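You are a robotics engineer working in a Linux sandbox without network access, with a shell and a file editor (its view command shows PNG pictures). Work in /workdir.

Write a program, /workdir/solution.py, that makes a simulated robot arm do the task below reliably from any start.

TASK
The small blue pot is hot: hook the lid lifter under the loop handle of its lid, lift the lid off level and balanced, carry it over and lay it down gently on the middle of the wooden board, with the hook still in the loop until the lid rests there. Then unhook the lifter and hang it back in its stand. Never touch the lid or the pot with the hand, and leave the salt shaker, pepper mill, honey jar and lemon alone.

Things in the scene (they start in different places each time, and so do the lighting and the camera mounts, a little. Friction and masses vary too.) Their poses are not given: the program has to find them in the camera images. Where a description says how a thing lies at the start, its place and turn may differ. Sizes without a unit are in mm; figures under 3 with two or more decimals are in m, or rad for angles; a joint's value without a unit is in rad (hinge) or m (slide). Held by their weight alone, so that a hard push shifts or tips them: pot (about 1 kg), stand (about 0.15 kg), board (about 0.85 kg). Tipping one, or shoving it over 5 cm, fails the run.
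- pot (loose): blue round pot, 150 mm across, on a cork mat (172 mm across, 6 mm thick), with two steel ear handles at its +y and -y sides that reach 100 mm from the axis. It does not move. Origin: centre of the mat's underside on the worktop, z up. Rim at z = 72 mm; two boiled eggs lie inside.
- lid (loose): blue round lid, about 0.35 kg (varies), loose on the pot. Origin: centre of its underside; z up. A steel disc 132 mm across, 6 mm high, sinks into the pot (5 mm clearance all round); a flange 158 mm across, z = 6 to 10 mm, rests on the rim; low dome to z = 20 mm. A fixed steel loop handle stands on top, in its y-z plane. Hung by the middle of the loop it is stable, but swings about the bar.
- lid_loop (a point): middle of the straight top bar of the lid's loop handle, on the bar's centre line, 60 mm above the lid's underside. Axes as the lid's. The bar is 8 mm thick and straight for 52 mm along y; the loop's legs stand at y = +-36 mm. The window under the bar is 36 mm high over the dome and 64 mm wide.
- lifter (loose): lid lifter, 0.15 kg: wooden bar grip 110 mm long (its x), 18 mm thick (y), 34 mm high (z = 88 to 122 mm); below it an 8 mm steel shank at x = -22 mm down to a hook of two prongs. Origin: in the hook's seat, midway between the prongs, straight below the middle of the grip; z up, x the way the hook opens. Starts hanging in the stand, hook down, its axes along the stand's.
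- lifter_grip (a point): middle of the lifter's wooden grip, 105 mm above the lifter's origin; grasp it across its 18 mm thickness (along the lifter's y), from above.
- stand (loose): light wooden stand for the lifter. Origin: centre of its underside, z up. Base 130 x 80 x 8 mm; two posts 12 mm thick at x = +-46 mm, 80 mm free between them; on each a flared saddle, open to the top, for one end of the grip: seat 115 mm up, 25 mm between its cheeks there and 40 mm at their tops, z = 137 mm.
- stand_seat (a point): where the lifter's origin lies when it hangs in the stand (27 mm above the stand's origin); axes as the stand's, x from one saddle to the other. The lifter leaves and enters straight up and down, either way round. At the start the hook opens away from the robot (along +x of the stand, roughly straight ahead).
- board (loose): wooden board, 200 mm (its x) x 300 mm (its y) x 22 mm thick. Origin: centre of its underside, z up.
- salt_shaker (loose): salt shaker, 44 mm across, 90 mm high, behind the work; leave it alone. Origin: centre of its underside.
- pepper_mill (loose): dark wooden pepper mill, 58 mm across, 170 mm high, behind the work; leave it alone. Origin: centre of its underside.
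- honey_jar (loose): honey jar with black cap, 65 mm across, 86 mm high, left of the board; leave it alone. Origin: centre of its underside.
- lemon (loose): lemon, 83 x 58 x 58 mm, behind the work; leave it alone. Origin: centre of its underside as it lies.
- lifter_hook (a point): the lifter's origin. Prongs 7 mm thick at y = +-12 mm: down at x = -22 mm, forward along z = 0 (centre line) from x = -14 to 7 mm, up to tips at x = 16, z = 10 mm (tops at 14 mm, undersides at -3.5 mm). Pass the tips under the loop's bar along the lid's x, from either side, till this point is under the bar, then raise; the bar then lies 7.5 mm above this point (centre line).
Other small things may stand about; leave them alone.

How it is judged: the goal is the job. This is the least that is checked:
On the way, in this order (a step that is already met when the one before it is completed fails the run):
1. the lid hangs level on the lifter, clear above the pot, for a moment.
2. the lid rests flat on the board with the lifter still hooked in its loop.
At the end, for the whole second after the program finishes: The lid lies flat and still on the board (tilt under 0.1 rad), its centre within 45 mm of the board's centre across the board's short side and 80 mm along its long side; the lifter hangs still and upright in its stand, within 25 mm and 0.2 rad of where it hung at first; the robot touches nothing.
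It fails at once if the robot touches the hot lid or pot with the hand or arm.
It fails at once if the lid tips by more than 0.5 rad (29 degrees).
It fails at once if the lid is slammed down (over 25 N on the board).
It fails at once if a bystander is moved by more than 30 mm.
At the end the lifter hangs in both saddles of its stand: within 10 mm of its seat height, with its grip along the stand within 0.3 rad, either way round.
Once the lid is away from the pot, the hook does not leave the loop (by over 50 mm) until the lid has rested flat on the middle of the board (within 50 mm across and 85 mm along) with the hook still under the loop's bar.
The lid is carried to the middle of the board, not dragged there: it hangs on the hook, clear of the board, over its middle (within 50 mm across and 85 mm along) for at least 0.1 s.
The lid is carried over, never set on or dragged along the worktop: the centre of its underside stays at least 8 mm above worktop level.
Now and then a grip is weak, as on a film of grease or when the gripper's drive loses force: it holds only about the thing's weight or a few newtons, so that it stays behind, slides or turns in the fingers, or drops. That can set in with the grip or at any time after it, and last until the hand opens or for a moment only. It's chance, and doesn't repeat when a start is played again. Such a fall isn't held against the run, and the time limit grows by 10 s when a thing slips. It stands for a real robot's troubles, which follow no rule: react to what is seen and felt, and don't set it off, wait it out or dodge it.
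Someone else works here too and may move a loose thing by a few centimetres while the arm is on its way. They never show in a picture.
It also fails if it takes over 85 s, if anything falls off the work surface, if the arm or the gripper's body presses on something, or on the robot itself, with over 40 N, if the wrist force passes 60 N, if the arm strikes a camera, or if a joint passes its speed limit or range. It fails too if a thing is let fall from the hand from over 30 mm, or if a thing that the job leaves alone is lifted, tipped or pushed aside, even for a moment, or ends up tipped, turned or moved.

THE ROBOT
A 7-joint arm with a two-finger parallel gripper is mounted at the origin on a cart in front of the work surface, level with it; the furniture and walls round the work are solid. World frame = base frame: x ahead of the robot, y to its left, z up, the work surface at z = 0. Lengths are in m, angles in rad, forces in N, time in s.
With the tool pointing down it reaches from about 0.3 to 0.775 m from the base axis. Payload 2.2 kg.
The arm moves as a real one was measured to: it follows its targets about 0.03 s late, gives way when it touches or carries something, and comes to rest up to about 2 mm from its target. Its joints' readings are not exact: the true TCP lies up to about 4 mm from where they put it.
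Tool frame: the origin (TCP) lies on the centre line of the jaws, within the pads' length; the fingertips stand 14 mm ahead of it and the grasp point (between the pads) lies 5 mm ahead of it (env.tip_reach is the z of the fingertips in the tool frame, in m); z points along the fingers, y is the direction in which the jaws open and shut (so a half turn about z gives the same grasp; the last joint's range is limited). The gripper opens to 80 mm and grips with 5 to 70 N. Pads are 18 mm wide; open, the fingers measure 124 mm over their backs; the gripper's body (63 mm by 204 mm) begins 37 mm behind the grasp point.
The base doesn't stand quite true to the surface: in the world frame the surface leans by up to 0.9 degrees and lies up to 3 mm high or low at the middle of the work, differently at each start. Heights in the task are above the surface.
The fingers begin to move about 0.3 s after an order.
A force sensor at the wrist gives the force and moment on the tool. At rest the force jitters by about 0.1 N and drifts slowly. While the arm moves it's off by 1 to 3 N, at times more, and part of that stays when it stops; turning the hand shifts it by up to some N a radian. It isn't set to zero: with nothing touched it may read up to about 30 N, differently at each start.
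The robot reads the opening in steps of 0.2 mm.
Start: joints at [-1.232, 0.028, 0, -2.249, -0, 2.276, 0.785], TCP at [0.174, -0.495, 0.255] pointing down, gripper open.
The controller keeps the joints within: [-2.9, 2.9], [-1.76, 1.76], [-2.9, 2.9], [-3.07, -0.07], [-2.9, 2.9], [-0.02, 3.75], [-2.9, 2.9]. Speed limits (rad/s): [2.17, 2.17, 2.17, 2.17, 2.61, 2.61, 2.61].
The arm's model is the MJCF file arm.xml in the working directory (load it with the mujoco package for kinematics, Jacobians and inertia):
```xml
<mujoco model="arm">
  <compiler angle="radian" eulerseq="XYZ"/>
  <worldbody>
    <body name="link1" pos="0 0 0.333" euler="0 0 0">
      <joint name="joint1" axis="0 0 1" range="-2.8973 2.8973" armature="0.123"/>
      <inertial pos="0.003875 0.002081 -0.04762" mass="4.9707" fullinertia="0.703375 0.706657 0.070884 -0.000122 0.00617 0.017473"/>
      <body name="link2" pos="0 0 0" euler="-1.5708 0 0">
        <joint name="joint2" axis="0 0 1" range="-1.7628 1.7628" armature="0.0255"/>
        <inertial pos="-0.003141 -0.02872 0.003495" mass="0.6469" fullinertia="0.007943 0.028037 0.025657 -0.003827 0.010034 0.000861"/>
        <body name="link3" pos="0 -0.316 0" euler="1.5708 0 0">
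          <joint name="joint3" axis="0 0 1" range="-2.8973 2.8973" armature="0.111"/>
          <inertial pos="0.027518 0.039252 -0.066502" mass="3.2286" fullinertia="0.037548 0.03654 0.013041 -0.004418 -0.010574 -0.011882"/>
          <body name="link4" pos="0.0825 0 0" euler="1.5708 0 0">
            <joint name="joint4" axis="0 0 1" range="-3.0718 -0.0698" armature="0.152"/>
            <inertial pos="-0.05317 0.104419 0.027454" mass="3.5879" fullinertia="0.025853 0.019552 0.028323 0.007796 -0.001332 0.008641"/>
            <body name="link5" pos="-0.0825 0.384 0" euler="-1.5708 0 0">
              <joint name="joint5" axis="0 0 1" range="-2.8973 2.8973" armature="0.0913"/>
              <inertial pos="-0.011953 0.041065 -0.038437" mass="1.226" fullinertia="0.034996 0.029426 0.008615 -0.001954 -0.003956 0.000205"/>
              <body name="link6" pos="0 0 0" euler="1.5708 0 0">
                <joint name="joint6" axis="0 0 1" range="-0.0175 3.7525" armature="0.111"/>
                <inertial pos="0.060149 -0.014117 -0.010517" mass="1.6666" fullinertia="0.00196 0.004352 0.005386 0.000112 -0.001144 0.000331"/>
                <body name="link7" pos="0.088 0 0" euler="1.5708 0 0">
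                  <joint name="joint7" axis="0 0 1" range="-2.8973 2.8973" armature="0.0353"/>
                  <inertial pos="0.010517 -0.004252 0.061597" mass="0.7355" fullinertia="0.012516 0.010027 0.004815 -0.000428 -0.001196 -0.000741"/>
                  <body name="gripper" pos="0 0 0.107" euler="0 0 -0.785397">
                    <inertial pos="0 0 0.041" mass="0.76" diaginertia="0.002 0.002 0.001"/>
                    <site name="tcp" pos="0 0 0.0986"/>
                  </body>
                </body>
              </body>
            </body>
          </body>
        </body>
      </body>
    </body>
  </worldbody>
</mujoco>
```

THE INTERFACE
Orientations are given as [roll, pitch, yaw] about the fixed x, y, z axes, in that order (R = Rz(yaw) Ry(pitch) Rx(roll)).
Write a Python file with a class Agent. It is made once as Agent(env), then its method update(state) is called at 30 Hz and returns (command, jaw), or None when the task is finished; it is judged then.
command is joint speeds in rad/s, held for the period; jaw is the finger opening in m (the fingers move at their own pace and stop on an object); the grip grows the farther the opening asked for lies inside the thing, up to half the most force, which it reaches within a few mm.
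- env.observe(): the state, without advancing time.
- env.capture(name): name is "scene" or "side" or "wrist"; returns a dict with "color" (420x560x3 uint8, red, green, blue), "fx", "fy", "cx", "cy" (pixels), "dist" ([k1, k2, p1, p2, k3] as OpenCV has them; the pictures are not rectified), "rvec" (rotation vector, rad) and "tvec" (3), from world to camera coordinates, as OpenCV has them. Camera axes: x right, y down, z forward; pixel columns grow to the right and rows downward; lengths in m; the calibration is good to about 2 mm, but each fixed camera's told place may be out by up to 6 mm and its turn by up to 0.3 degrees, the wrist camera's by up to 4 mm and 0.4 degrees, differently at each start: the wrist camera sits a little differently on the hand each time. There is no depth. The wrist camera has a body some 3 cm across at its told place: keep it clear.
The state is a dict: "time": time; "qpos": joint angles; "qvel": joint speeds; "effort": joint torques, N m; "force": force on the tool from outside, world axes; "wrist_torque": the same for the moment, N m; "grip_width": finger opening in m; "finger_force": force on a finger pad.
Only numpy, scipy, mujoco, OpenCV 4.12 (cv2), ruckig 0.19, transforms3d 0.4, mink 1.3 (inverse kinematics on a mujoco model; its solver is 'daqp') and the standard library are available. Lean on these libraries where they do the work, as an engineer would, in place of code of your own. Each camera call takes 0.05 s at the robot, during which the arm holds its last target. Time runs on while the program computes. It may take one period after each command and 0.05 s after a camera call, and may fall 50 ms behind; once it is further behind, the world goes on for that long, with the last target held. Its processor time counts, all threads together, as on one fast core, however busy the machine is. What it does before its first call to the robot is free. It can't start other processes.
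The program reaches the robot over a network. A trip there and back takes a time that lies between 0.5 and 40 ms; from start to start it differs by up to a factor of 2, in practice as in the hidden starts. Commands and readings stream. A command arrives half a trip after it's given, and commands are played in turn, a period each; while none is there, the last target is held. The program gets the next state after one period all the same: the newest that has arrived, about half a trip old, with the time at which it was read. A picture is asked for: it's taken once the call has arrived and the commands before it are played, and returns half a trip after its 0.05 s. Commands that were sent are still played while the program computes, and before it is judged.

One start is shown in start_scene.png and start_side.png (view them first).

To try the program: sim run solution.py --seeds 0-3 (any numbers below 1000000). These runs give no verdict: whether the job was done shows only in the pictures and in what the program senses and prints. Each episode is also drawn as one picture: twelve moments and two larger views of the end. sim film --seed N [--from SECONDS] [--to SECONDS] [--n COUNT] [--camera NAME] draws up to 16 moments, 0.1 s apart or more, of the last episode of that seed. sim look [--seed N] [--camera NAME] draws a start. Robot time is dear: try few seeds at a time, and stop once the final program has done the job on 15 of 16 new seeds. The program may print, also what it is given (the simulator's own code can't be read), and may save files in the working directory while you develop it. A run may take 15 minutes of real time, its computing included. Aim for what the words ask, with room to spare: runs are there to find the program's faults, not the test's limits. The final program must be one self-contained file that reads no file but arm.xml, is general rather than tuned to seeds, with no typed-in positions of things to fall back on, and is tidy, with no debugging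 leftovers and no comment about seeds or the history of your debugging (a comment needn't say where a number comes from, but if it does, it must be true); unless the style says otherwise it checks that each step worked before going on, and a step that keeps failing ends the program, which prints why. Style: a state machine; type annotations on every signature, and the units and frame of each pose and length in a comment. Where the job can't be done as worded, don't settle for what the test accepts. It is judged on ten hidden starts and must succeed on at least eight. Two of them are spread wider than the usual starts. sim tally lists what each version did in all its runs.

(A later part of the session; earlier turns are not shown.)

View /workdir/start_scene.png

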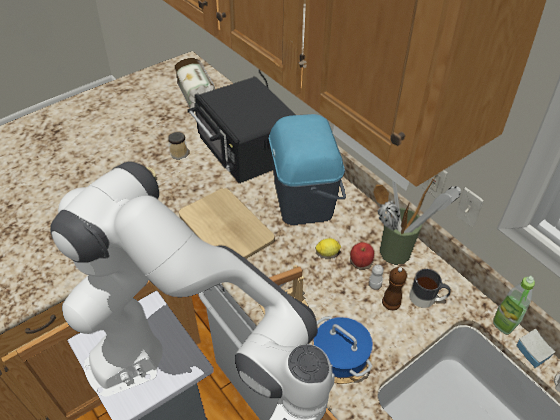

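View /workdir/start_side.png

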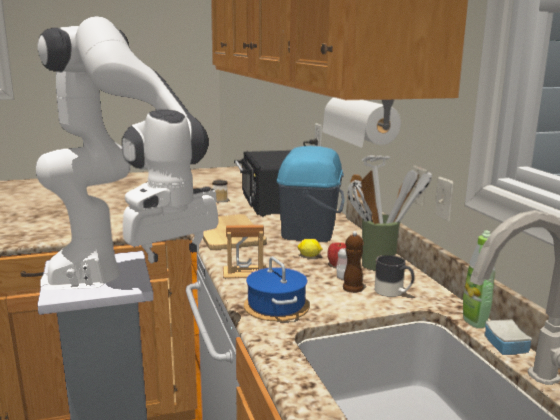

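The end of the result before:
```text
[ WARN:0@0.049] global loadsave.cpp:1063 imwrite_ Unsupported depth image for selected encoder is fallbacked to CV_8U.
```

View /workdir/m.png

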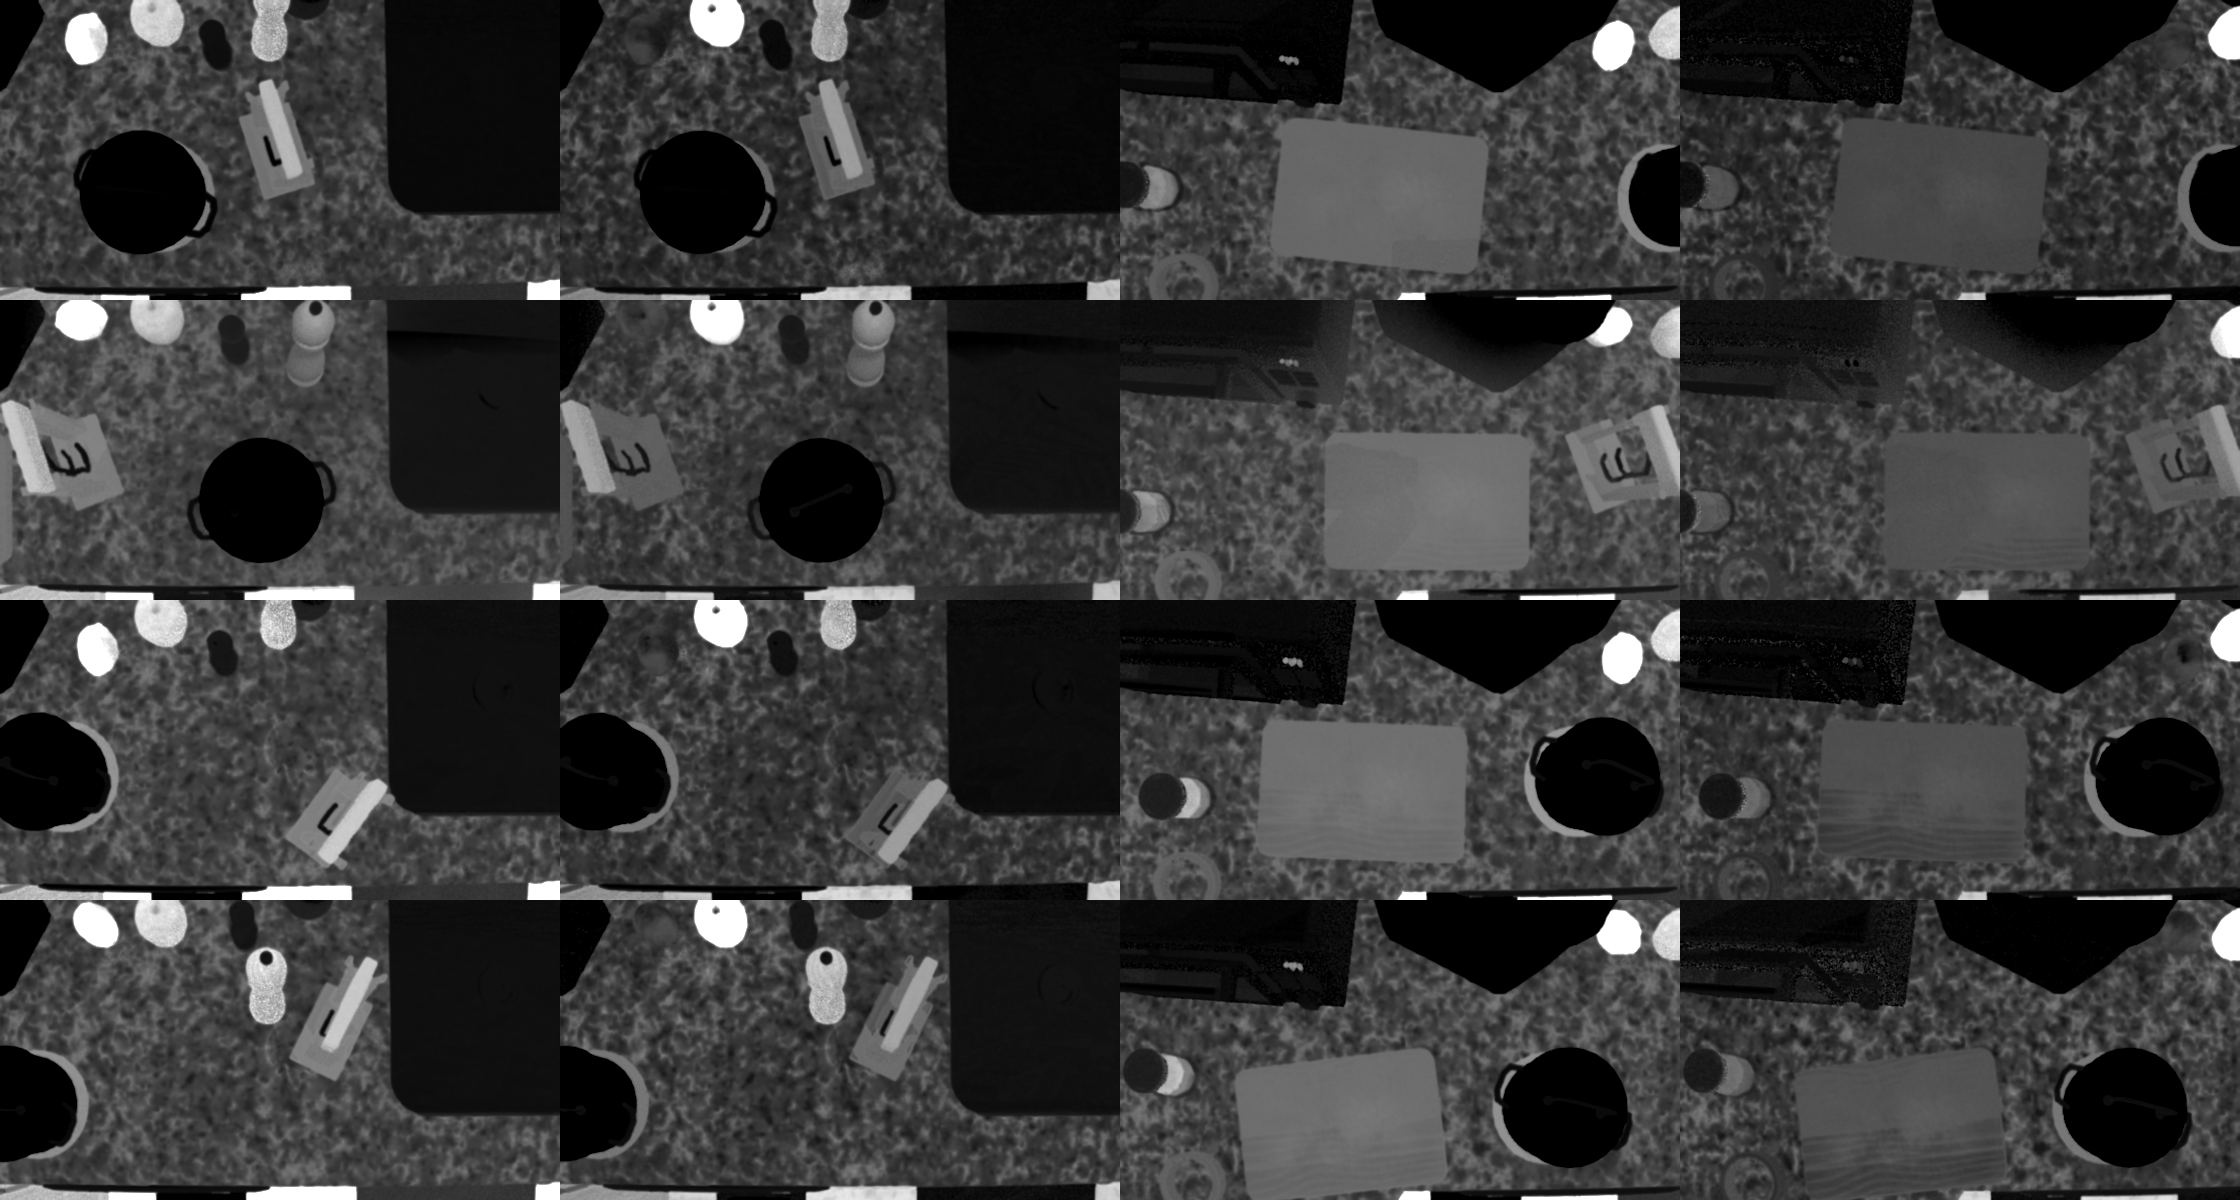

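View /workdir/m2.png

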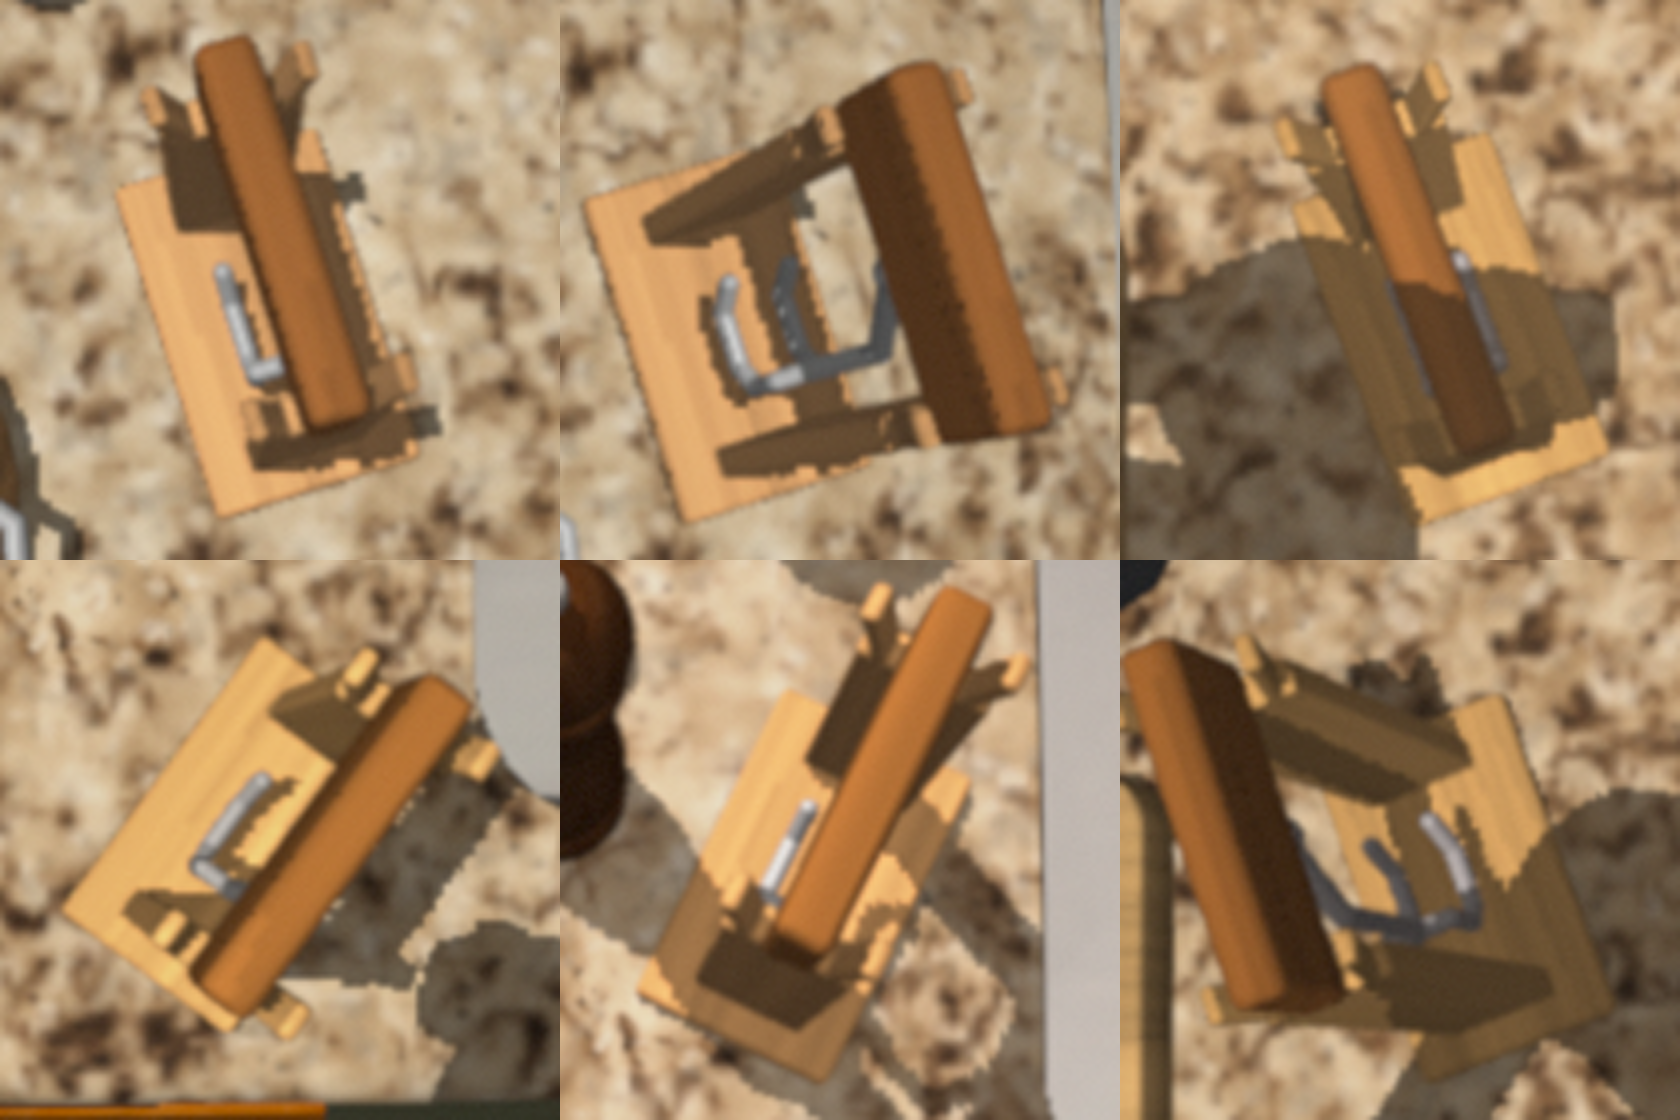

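```bash
cd /workdir; mkdir -p src; cat > src/a_head.py <<'E'
"""Lift the hot lid off its pot with the lid lifter, lay it on the board, hang the lifter back.

Units are m, rad, N and s. A pose is a 4x4 matrix; `a_in_b` maps frame a to frame b, and a
pose named after a thing alone is that thing's pose in the world (robot base) frame. The
things' own frames are those of the task description.

Things are found in the wrist camera's "warmth" picture, log(red / blue), which shadows hardly
change: a template search gives a rough pose and a fit of the thing's outline refines it. The
lifter in the hand is measured with the same camera, so the camera's mounting error cancels.
"""
from __future__ import annotations

import itertools
from collections import Counter, deque
from dataclasses import dataclass
from enum import Enum, auto
from typing import Any, Callable, Generator, Sequence

import cv2
import mink
import mujoco
import numpy as np
import ruckig
from scipy.optimize import least_squares
from scipy.spatial.transform import Rotation

Array = np.ndarray
cv2.setNumThreads(1)


# ---------------------------------------------------------------------------- geometry

def make_pose(xyz: Sequence[float] = (0, 0, 0), roll: float = 0.0, pitch: float = 0.0,
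              yaw: float = 0.0) -> Array:
    """Pose from a position (m) and turns about the fixed x, y, z axes (rad)."""
    pose = np.eye(4)
    pose[:3, :3] = Rotation.from_euler("xyz", [roll, pitch, yaw]).as_matrix()
    pose[:3, 3] = xyz
    return pose


def transform(pose: Array, points: Array) -> Array:
    """Points (m) of the pose's own frame, expressed in its parent frame."""
    return np.asarray(points) @ pose[:3, :3].T + pose[:3, 3]


def yaw_of(pose: Array) -> float:
    """Heading (rad) of the pose's x axis in its parent frame."""
    return float(np.arctan2(pose[1, 0], pose[0, 0]))


def tilt_of(pose: Array) -> float:
    """Angle (rad) between the pose's z axis and that of its parent frame."""
    return float(np.arccos(np.clip(pose[2, 2], -1, 1)))


def upright(pose: Array) -> Array:
    """The same place and heading without the tilt."""
    return make_pose(pose[:3, 3], yaw=yaw_of(pose))


def distance(a: Array, b: Array) -> float:
    """Distance (m) between the origins of two poses given in one frame."""
    return float(np.linalg.norm(a[:3, 3] - b[:3, 3]))


def ball(radius: float) -> Array:
    """Points (m) on a sphere about the origin."""
    directions = np.array([d for d in itertools.product((-1, 0, 1), repeat=3) if any(d)], float)
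    return radius * directions / np.linalg.norm(directions, axis=1, keepdims=True)


def rod(ends: Sequence[Sequence[float]], radius: float) -> Array:
    """Vertices (m) of the convex hull of equal spheres at the given points."""
    return (np.asarray(ends, float)[:, None] + ball(radius)).reshape(-1, 3)


def box(x: Sequence[float], y: Sequence[float], z: Sequence[float], rounding: float = 0.0) -> Array:
    """Vertices (m) of a box between the given bounds, with rounded edges if asked."""
    corners = list(itertools.product(*[(min(b) + rounding, max(b) - rounding) for b in (x, y, z)]))
    return rod(corners, rounding) if rounding else np.array(corners)


def slab(half_x: float, half_y: float, corner: float, z: Sequence[float]) -> Array:
    """Vertices (m) of an upright prism on a rectangle whose corners have the given radius."""
    angle = (np.arange(48) + 0.5) * np.pi / 24
    ring = np.c_[np.cos(angle), np.sin(angle)]
    ring = corner * ring + np.sign(ring) * [half_x - corner, half_y - corner]
    return np.vstack([np.c_[ring, np.full(len(ring), height)] for height in z])


# ---------------------------------------------------------------------------- the things

@dataclass(frozen=True)
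class Shape:
    """Convex parts of one colour, as vertices (m) in the frame of the thing they belong to."""
    parts: tuple[Array, ...]
    warmth: tuple[float, float]         # range of log(red / blue) inside
    contrast: int = 1                   # +1: warmer than what is round it, -1: colder
    hidden_by: tuple[Array, ...] = ()   # parts that hide the outline or blend into it


# Lengths in m, each in the frame of the thing named.
GRIP_Z = 0.105          # lifter: middle of the grip
GRIP_THICKNESS = 0.018  # lifter: along y
SEAT_Z = 0.027          # stand: origin of the hanging lifter
STAND_HEIGHT = 0.137    # stand: tops of the cheeks
LID_ON_POT_Z = 0.066    # pot: underside of the lid
BAR_Z = 0.060           # lid: centre line of the loop's bar
HOOK_PASS_Z = 0.033     # lid: hook origin when the hook is midway between dome and bar
HOOK_CARRY_Z = 0.0525   # lid: hook origin when the bar lies in the hook
BOARD_TOP_Z = 0.022     # board

GRIP_BAR = box((-0.055, 0.055), (-0.009, 0.009), (0.088, 0.122), rounding=0.004)
HOOK_PARTS = (rod([(-0.022, 0, 0.088), (-0.022, 0, 0.03)], 0.004),) + tuple(
    rod([(x0, side * y0, z0), (x1, side * y1, z1)], 0.0035)
    for side in (-1, 1)
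    for (x0, y0, z0), (x1, y1, z1) in itertools.pairwise(
        [(-0.022, 0, 0.03), (-0.022, 0.012, 0.022), (-0.022, 0.012, 0.008), (-0.014, 0.012, 0),
         (0.007, 0.012, 0), (0.016, 0.012, 0.010)]))
LIFTER_PARTS = (GRIP_BAR,) + HOOK_PARTS
GRIP = Shape((GRIP_BAR,), (0.88, 1.7))

STAND_PARTS = (box((-0.065, 0.065), (-0.04, 0.04), (0, 0.008)),) + tuple(
    part for end in (-1, 1) for part in (
        box((end * 0.04, end * 0.052), (-0.0185, 0.0185), (0.008, 0.115)),
        *(np.array([(end * x, side * y, z) for x in (0.04, 0.052)
                    for y, z in ((0.0125, 0.115), (0.0185, 0.115), (0.02, 0.137), (0.025, 0.135))])
          for side in (-1, 1))))
STAND = Shape(STAND_PARTS, (0.52, 1.1))

FLANGE = slab(0.079, 0.079, 0.079, (0.006, 0.010))
POT_WALL = slab(0.073, 0.073, 0.073, (-0.060, 0.006))  # in the frame of the lid on the pot
LOOP_PARTS = tuple(
    rod([(0, y0, z0), (0, y1, z1)], 0.004) for (y0, z0), (y1, z1) in itertools.pairwise(
        [(-0.036, 0.02), (-0.036, 0.05), (-0.033, 0.057), (-0.026, BAR_Z),
         (0.026, BAR_Z), (0.033, 0.057), (0.036, 0.05), (0.036, 0.02)]))
LOOP = Shape(LOOP_PARTS, (-0.45, 0.35))
LID_DISC = Shape((FLANGE,), (-3.0, -0.45), -1, LOOP_PARTS)
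LID_DISC_ON_POT = Shape((FLANGE,), (-3.0, -0.45), -1, LOOP_PARTS + (POT_WALL,))

BOARD = Shape((slab(0.1, 0.15, 0.018, (0.002, BOARD_TOP_Z - 0.002)),), (0.48, 0.95))

E
cat > src/b_vision.py <<'E'

# ---------------------------------------------------------------------------- vision

FINGER_ROW = 300    # px; the fingers fill the wrist picture below this row
MAP_CELL = 0.003    # m per cell of the top views used by the template search


class View:
    """One rectified warmth picture, with the camera's pose and the pixels that may be used."""

    def __init__(self, shot: dict[str, Any], last_row: int | None = None) -> None:
        self.matrix = np.array([[shot["fx"], 0, shot["cx"]], [0, shot["fy"], shot["cy"]], [0, 0, 1]])
        colour = cv2.undistort(shot["color"].astype(np.float32), self.matrix, np.asarray(shot["dist"]))
        colour = cv2.GaussianBlur(colour, (0, 0), 0.7) + 4
        self.warmth = np.log(colour[..., 0] / colour[..., 2])
        self.world_in_camera = make_pose(np.ravel(shot["tvec"]))
        self.world_in_camera[:3, :3] = Rotation.from_rotvec(np.ravel(shot["rvec"])).as_matrix()
        self.usable = np.zeros(self.warmth.shape, np.uint8)
        self.usable[3:last_row or -3, 3:-3] = 1

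    def project(self, points: Array) -> Array:
        """Pixels of world points (m)."""
        rays = transform(self.world_in_camera, points) @ self.matrix.T
        return rays[:, :2] / np.maximum(rays[:, 2:], 0.01)

    def silhouette(self, parts: Sequence[Array], pose: Array, grow: int = 0) -> Array:
        """Mask of the pixels covered by parts at a world pose, grown (or shrunk) by some px."""
        mask = np.zeros_like(self.usable)
        for part in parts:
            hull = cv2.convexHull(self.project(transform(pose, part)).astype(np.float32))
            cv2.fillConvexPoly(mask, np.round(hull * 8).astype(np.int32), 1, shift=3)
        kernel = np.ones((2 * abs(grow) + 1,) * 2, np.uint8)
        return cv2.dilate(mask, kernel) if grow >= 0 else cv2.erode(mask, kernel)

    def ignore(self, parts: Sequence[Array], pose: Array, grow: int) -> None:
        """Stop using the pixels hidden by parts at a world pose."""
        self.usable &= 1 - self.silhouette(parts, pose, grow)


def sample(image: Array, pixels: Array) -> Array:
    """Bilinear samples at an (n, m, 2) array of pixels; zero outside the picture."""
    return cv2.remap(image, pixels.astype(np.float32), None, cv2.INTER_LINEAR)


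def outline(view: View, shape: Shape, pose: Array) -> tuple[Array, Array, Array]:
    """Visible outline of a shape at a world pose: points (m, thing's frame), pixels, outward normals."""
    points, normals = [], []
    for part in shape.parts:
        pixels = view.project(transform(pose, part))
        hull = cv2.convexHull(pixels.astype(np.float32), returnPoints=False).ravel()
        hull = np.append(hull, hull[0])
        sides = np.diff(pixels[hull], axis=0)
        along = np.r_[0, np.cumsum(np.linalg.norm(sides, axis=1))]
        stations = np.arange(0.5, along[-1], max(3.0, along[-1] / 200))
        side = sides[np.searchsorted(along, stations) - 1]
        points.append(np.column_stack([np.interp(stations, along, part[hull, k]) for k in range(3)]))
        normals.append(side[:, ::-1] * [1, -1] / np.linalg.norm(side, axis=1, keepdims=True))
    points, normals = np.vstack(points), np.vstack(normals)
    pixels = view.project(transform(pose, points))
    if not len(points):
        return points, pixels, normals
    free = view.usable & (1 - view.silhouette(shape.parts + shape.hidden_by, pose))
    beyond = pixels[:, None] + normals[:, None] * np.array([2.0, 4.0])[:, None]
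    keep = sample(free, beyond).all(axis=1) & sample(view.usable, pixels[:, None]).all(axis=1)
    return points[keep], pixels[keep], normals[keep]


def edge_offsets(view: View, shape: Shape, pixels: Array, normals: Array, reach: int) -> Array:
    """How far (px) along each normal the shape's colour ends; NaN where no such edge is in reach."""
    steps = np.arange(-reach - 3, reach + 4.0)
    line = pixels[:, None] + normals[:, None] * steps[:, None]
    across = 1.5 * normals[:, None, ::-1] * [1, -1]
    profile = sum(sample(view.warmth, line + k * across) for k in (-1, 0, 1)) / 3
    fall = shape.contrast * (profile[:, 1:-3] - profile[:, 3:-1])
    inside = profile[:, :-6] / 2 + profile[:, 1:-5] / 2
    before, middle, after = fall[:, :-2], fall[:, 1:-1], fall[:, 2:]
    is_edge = ((middle >= before) & (middle > after) & (middle > 0.05)
               & (inside > shape.warmth[0]) & (inside < shape.warmth[1])
               & (sample(view.usable, line[:, 3:-3] + 2 * normals[:, None]) > 0))
    score = is_edge * np.minimum(middle, 0.3) * (1 - 0.5 * np.abs(steps[3:-3]) / reach)
    best = np.arange(len(pixels)), score.argmax(axis=1)
    bend = np.minimum(before[best] - 2 * middle[best] + after[best], -1e-6)
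    offsets = steps[3:-3][best[1]] + 0.5 * (before[best] - after[best]) / bend
    return np.where(is_edge[best], offsets, np.nan)


@dataclass(frozen=True)
class Fit:
    """Result of an outline fit."""
    pose: Array     # world frame
    support: float  # share of the outline that lies on an edge, for the worst shape
    fill: float     # share of the inside that has the right colour, for the worst shape

    @property
    def score(self) -> float:
        """0 to 1; a thing that is really there scores above GOOD_FIT."""
        return self.support * self.fill


GOOD_FIT = 0.4
# How far a guess is trusted: x, y, z (m) and turns about them (rad), in the thing's frame.
ON_SURFACE = (0.03, 0.03, 0.005, 0.002, 0.002, 0.3)


def fit_outline(views: Sequence[View], shapes: Sequence[Shape], guess: Array,
                spread: Sequence[float] = ON_SURFACE, reaches: Sequence[int] = (12, 7, 4, 3)) -> Fit:
    """Move a thing from a guessed world pose until its outline lies on the pictures' edges."""
    def moved(change: Array) -> Array:
        step = np.eye(4)
        step[:3, 3], step[:3, :3] = change[:3] * spread[:3], cv2.Rodrigues(change[3:] * spread[3:])[0]
        return guess @ step

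    def match(pose: Array, shape: Shape, reach: int) -> list[tuple[View, Array, Array, Array, Array]]:
        traces = [(view, *outline(view, shape, pose)) for view in views]
        return [(view, points, pixels, normals, edge_offsets(view, shape, pixels, normals, reach))
                for view, points, pixels, normals in traces if len(points)]

    def misfit(change: Array, matches: list[tuple[View, Array, Array, Array, Array]]) -> Array:
        pose = moved(change)
        gaps = [np.nan_to_num(((view.project(transform(pose, points)) - pixels) * normals).sum(axis=1) - offsets)
                for view, points, pixels, normals, offsets in matches]
        return np.concatenate([change, *gaps])

    def robust(squares: Array, scale: float) -> Array:
        ratio = 1 + squares / scale ** 2
        loss = np.array([scale ** 2 * np.log(ratio), 1 / ratio, np.zeros_like(ratio)])
        loss[0, :6], loss[1, :6] = squares[:6], 1   # the prior is not a candidate outlier
        return loss

    change = np.zeros(6)
    for reach in reaches:
        matches = [m for shape in shapes for m in match(moved(change), shape, reach)]
        change = least_squares(misfit, change, args=(matches,), max_nfev=6,
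                               loss=lambda squares: robust(squares, reach / 4)).x
    pose, support, fill = moved(change), 1.0, 1.0
    for shape in shapes:
        offsets = np.concatenate([[]] + [m[4] for m in match(pose, shape, 3)])
        support = min(support, np.sum(np.abs(offsets) < 1.5) / max(len(offsets), 25))
        inside = np.concatenate([view.warmth[view.silhouette(shape.parts, pose, -1) & view.usable > 0]
                                 for view in views])
        fill = min(fill, np.sum((inside > shape.warmth[0]) & (inside < shape.warmth[1])) / max(len(inside), 50))
    return Fit(pose, float(support), float(fill))


@dataclass(frozen=True)
class Area:
    """Part of the worktop to search: world x and y bounds (m) and headings to try (rad)."""
    x: tuple[float, float]
    y: tuple[float, float]
    yaws: Array


ALL_YAWS = np.radians(np.arange(-87.0, 90, 6))
WITHIN_REACH = Area((0.28, 0.72), (-0.62, 0.65), ALL_YAWS)


def area_near(pose: Array, margin: float = 0.08) -> Area:
    """Where a thing last seen at a world pose may have been moved to."""
    x, y = pose[:2, 3]
    return Area((x - margin, x + margin), (y - margin, y + margin), yaw_of(pose) + np.linspace(-0.6, 0.6, 13))


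def search(views: Sequence[View], shape: Shape, area: Area, height: float, face: tuple[float, float, float],
           rim: float, count: int) -> list[Array]:
    """World poses, best first, at which a level face of the shape's colour stands out from a rim round it.

    height is the face's world z, face its half length, half width and corner radius, rim a width; all in m.
    """
    half = int((np.hypot(*face[:2]) + rim) / MAP_CELL) + 1
    xs, ys = (np.arange(low - half * MAP_CELL, high + half * MAP_CELL, MAP_CELL) for low, high in (area.x, area.y))
    cells = np.stack(np.meshgrid(xs, ys, [height], indexing="ij"), axis=-1).reshape(-1, 3)
    votes, seen = np.zeros((2, len(xs), len(ys)), np.float32)
    for view in views:
        pixels = view.project(cells).reshape(len(xs), len(ys), 2)
        warmth, usable = sample(view.warmth, pixels), sample(view.usable, pixels)
        votes += usable * np.where((warmth > shape.warmth[0]) & (warmth < shape.warmth[1]), 1, -1)
        seen += usable
    votes /= np.maximum(seen, 1)
    dx, dy = np.mgrid[-half:half + 1, -half:half + 1] * MAP_CELL
    scores = []
    for yaw in area.yaws:
        along, across = np.cos(yaw) * dx + np.sin(yaw) * dy, np.cos(yaw) * dy - np.sin(yaw) * dx
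        beyond = np.hypot(np.maximum(np.abs(along) - face[0] + face[2], 0),
                          np.maximum(np.abs(across) - face[1] + face[2], 0)) - face[2]
        inner, outer = beyond <= 0, (beyond > 0) & (beyond < rim)
        scores.append(cv2.filter2D(votes, -1, inner / inner.sum() - 0.7 * outer / outer.sum())[half:-half, half:-half])
    scores, poses = np.array(scores), []
    for _ in range(count):
        k, i, j = np.unravel_index(scores.argmax(), scores.shape)
        poses.append(make_pose((xs[i + half], ys[j + half], height), yaw=area.yaws[k]))
        scores[:, max(i - 7, 0):i + 8, max(j - 7, 0):j + 8] = -np.inf
    return poses


def best_fit(views: Sequence[View], shapes: Sequence[Shape], guesses: Sequence[Array],
             spread: Sequence[float] = ON_SURFACE, reaches: Sequence[int] = (12, 7, 4, 3)) -> Fit:
    """The best outline fit from several guessed world poses; stops at one that leaves no doubt."""
    fits = []
    for guess in guesses:
        fits.append(fit_outline(views, shapes, guess, spread, reaches))
        if fits[-1].score > 0.7:
            break
    return max(fits, key=lambda fit: fit.score)


def find_lifter(views: Sequence[View], area: Area) -> Fit:
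    """The lifter hanging in its stand."""
    faces = search(views, GRIP, area, SEAT_Z + GRIP_Z + 0.005, (0.055, 0.010, 0.003), 0.02, 4)
    return best_fit(views, [GRIP], [face @ make_pose((0, 0, -GRIP_Z - 0.005)) for face in faces])


def find_stand(views: Sequence[View], area: Area) -> Fit:
    """The empty stand."""
    faces = search(views, STAND, area, 0.008, (0.065, 0.04, 0.002), 0.012, 4)
    return best_fit(views, [STAND], [face @ make_pose((0, 0, -0.008)) for face in faces])


def find_board(views: Sequence[View], area: Area) -> Fit:
    """The board."""
    faces = search(views, BOARD, area, BOARD_TOP_Z, (0.1, 0.15, 0.018), 0.02, 3)
    return best_fit(views, [BOARD], [face @ make_pose((0, 0, -BOARD_TOP_Z)) for face in faces])


def find_lid(views: Sequence[View], area: Area, disc: Shape, height: float) -> Fit:
    """The lid, lying level with its underside near a world height (m)."""
    faces = search(views, disc, Area(area.x, area.y, np.zeros(1)), height + 0.01, (0.079,) * 3, 0.02, 2)
    centre = best_fit(views, [disc], [face @ make_pose((0, 0, -0.01)) for face in faces]).pose
    x, y, z = centre[:3, 3]
    bar, = search(views, LOOP, Area((x - 0.004, x + 0.004), (y - 0.004, y + 0.004), area.yaws),
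                  z + BAR_Z, (0.004, 0.034, 0.003), 0.008, 1)
    return fit_outline(views, [disc, LOOP], make_pose((x, y, z), yaw=yaw_of(bar)), reaches=(7, 4, 3))

E
cat > vt.py <<'E'
exec(open('src/a_head.py').read().replace('from __future__ import annotations','')+open('src/b_vision.py').read())
import pickle,glob,time
def draw(shot,view,items,s=2):
    im=cv2.undistort(shot['color'],view.matrix,np.asarray(shot['dist']))[...,::-1]
    im=cv2.resize(im,None,fx=s,fy=s,interpolation=cv2.INTER_CUBIC)
    for sh,pose in items:
        p,px,n=outline(view,sh,pose)
        if not len(p): continue
        o=edge_offsets(view,sh,px,n,3)
        for a,b in zip(px,o): cv2.circle(im,tuple(np.round((a+.5)*s-.5).astype(int)),1,(0,255,0) if abs(b)<1.5 else (0,0,255),-1)
    return im
def fs(f): return '%s yaw %.3f tilt %.3f sup %.2f fill %.2f'%((f.pose[:3,3]*1000).round(1),yaw_of(f.pose),tilt_of(f.pose),f.support,f.fill)
E
cat > t1.py <<'E'
from vt import *
rows=[]
for f in sorted(glob.glob('data/sv_*')):
    o,l=pickle.load(open(f,'rb'))
    V=[View(c,FINGER_ROW) for c in o[3:6]]
    t=time.time();L=find_lifter(V,WITHIN_REACH);t1=time.time();D=find_lid(V,WITHIN_REACH,LID_DISC_ON_POT,LID_ON_POT_Z);t2=time.time();B=find_board(V,WITHIN_REACH);t3=time.time()
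    print(f,t1-t,t2-t1,t3-t2)
    for v in V: v.ignore(LIFTER_PARTS,L.pose,2)
    S=find_stand(V,area_near(L.pose))
    V=[View(c,FINGER_ROW) for c in o[3:6]]
    for n,F,sh in (('L',L,[GRIP]),('S',S,[STAND]),('D',D,[LID_DISC_ON_POT,LOOP]),('B',B,[BOARD])):
        w=np.concatenate([v.warmth[v.silhouette(sh[0].parts,F.pose,-1)&v.usable>0] for v in V])
        print(n,fs(F),np.percentile(w,[10,50,90]).round(2))
        for v in V: 
            g=fit_outline([v],sh,F.pose)
            if g.score>.3: print('     ',fs(g))
    rows.append(np.hstack([draw(c,v,[(GRIP,L.pose),(STAND,S.pose),(LID_DISC_ON_POT,D.pose),(LOOP,D.pose),(BOARD,B.pose)])[:600] for c,v in zip(o[3:5],V)]))
cv2.imwrite('m.png',np.vstack(rows[:3]))
E
OMP_NUM_THREADS=1 python t1.py
```

View /workdir/m.png

```text
data/sv_1799216790650.pkl 0.1294856071472168 0.08525276184082031 0.19162249565124512
L [ 532.7 -300.1   17.9] yaw 0.306 tilt 0.001 sup 0.95 fill 0.96 [0.97 1.06 1.08]
      [ 533.8 -300.    15.2] yaw 0.306 tilt 0.002 sup 1.00 fill 0.99
      [ 534.1 -305.5   10.4] yaw 0.305 tilt 0.002 sup 0.99 fill 0.97
S [ 531.8 -297.2   -6.5] yaw 0.303 tilt 0.002 sup 0.85 fill 0.98 [0.55 0.68 1.06]
      [ 532.4 -296.8   -9.6] yaw 0.300 tilt 0.004 sup 0.83 fill 0.95
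      [ 532.3 -299.6  -10.7] yaw 0.302 tilt 0.003 sup 0.57 fill 0.87
D [ 466.6 -119.    61.4] yaw -0.094 tilt 0.002 sup 0.70 fill 0.94 [-1.33 -1.3  -1.08]
      [ 466.7 -118.8   61.8] yaw -0.103 tilt 0.002 sup 0.72 fill 0.94
      [ 466.2 -119.9   56.2] yaw -0.079 tilt 0.003 sup 0.68 fill 0.94
B [4.662e+02 3.330e+02 3.000e-01] yaw -0.103 tilt 0.003 sup 0.88 fill 1.00 [0.59 0.61 0.62]
      [467.5 334.    2.2] yaw -0.110 tilt 0.002 sup 0.95 fill 1.00
      [465.7 332.7  -1.1] yaw -0.109 tilt 0.002 sup 0.92 fill 1.00
data/sv_1799216792316.pkl 0.18891000747680664 0.08042526245117188 0.18568801879882812
L [515.   -8.   26.9] yaw 0.376 tilt 0.000 sup 0.58 fill 0.70 [0.76 1.01 1.16]
      [516.6  -3.2  20.6] yaw 0.370 tilt 0.001 sup 1.00 fill 0.99
      [515.3  -7.9  20.2] yaw 0.371 tilt 0.000 sup 0.64 fill 0.67
S [514.5  -8.   -1.7] yaw 0.363 tilt 0.002 sup 0.67 fill 0.98 [0.57 0.71 0.84]
      [518.1  -4.4  -6. ] yaw 0.354 tilt 0.003 sup 0.71 fill 0.90
      [516.   -7.4  -7.8] yaw 0.362 tilt 0.002 sup 0.92 fill 0.95
      [514.2 -11.2  -7.2] yaw 0.360 tilt 0.002 sup 0.71 fill 0.90
D [ 454.6 -276.1   59.4] yaw 0.434 tilt 0.002 sup 0.51 fill 0.92 [-1.05 -0.89 -0.48]
      [ 455.4 -276.1   59.9] yaw 0.398 tilt 0.002 sup 0.55 fill 0.91
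      [ 453.8 -277.5   57.5] yaw 0.412 tilt 0.004 sup 0.74 fill 0.93
B [458.6 263.4  -5.8] yaw -0.005 tilt 0.002 sup 0.73 fill 1.00 [0.62 0.66 0.69]
      [460.5 264.9  -3. ] yaw -0.007 tilt 0.002 sup 0.87 fill 1.00
      [457.9 262.7  -7.5] yaw -0.008 tilt 0.002 sup 0.91 fill 1.00
data/sv_1799216793350.pkl 0.11430239677429199 0.1190946102142334 0.1900949478149414
L [ 428.1 -380.4   16.4] yaw -0.635 tilt 0.001 sup 0.86 fill 0.99 [1.08 1.17 1.19]
      [ 429.1 -383.     8.6] yaw -0.640 tilt 0.001 sup 1.00 fill 1.00
      [ 427.4 -379.3   16.5] yaw -0.606 tilt 0.001 sup 0.96 fill 0.98
S [ 428.9 -379.1   -9.6] yaw -0.640 tilt 0.001 sup 0.85 fill 1.00 [0.65 0.75 1.17]
      [ 430.  -379.3  -10.2] yaw -0.644 tilt 0.002 sup 0.71 fill 0.65
      [ 427.8 -383.3  -18.6] yaw -0.638 tilt 0.002 sup 0.86 fill 0.89
D [493.5  29.2  54.5] yaw -0.329 tilt 0.000 sup 0.57 fill 0.92 [-1.3  -1.28 -0.9 ]
      [496.8  33.4  52.9] yaw -0.392 tilt 0.000 sup 0.81 fill 0.95
      [493.9  29.3  54.6] yaw -0.383 tilt 0.001 sup 0.70 fill 0.94
      [490.8  23.7  49.6] yaw -0.413 tilt 0.001 sup 0.45 fill 0.91
B [472.9 358.   -2.2] yaw -0.033 tilt 0.003 sup 0.71 fill 1.00 [0.61 0.65 0.67]
      [476.5 360.   -3.9] yaw -0.038 tilt 0.002 sup 0.87 fill 1.00
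      [472.4 357.8  -3.6] yaw -0.039 tilt 0.002 sup 0.90 fill 1.00
data/sv_1799216794596.pkl 0.11654090881347656 0.1203603744506836 0.23257064819335938
L [ 558.9 -376.4   23.9] yaw -0.478 tilt 0.000 sup 0.90 fill 0.98 [1.03 1.16 1.18]
      [ 561.5 -378.2   18.1] yaw -0.474 tilt 0.000 sup 0.95 fill 0.98
      [ 559.  -376.4   23.5] yaw -0.462 tilt 0.000 sup 0.88 fill 1.00
S [ 560.7 -378.5   -6.2] yaw -0.451 tilt 0.001 sup 0.88 fill 0.99 [0.67 0.74 1.13]
      [ 562.3 -379.4  -10.6] yaw -0.459 tilt 0.001 sup 0.88 fill 0.74
      [ 560.6 -380.    -8.2] yaw -0.438 tilt 0.001 sup 0.77 fill 0.91
D [449.7  78.1  55.2] yaw -0.231 tilt 0.001 sup 0.59 fill 0.93 [-1.26 -1.24 -0.95]
      [451.1  79.3  51.5] yaw -0.234 tilt 0.001 sup 0.62 fill 0.94
      [448.2  75.7  52.3] yaw -0.245 tilt 0.002 sup 0.74 fill 0.93
B [422.3 391.3 -10. ] yaw 0.119 tilt 0.003 sup 0.69 fill 1.00 [0.59 0.64 0.66]
      [425.2 393.3  -8.5] yaw 0.116 tilt 0.003 sup 0.79 fill 1.00
      [422.1 391.1 -10.9] yaw 0.115 tilt 0.004 sup 0.95 fill 1.00
```

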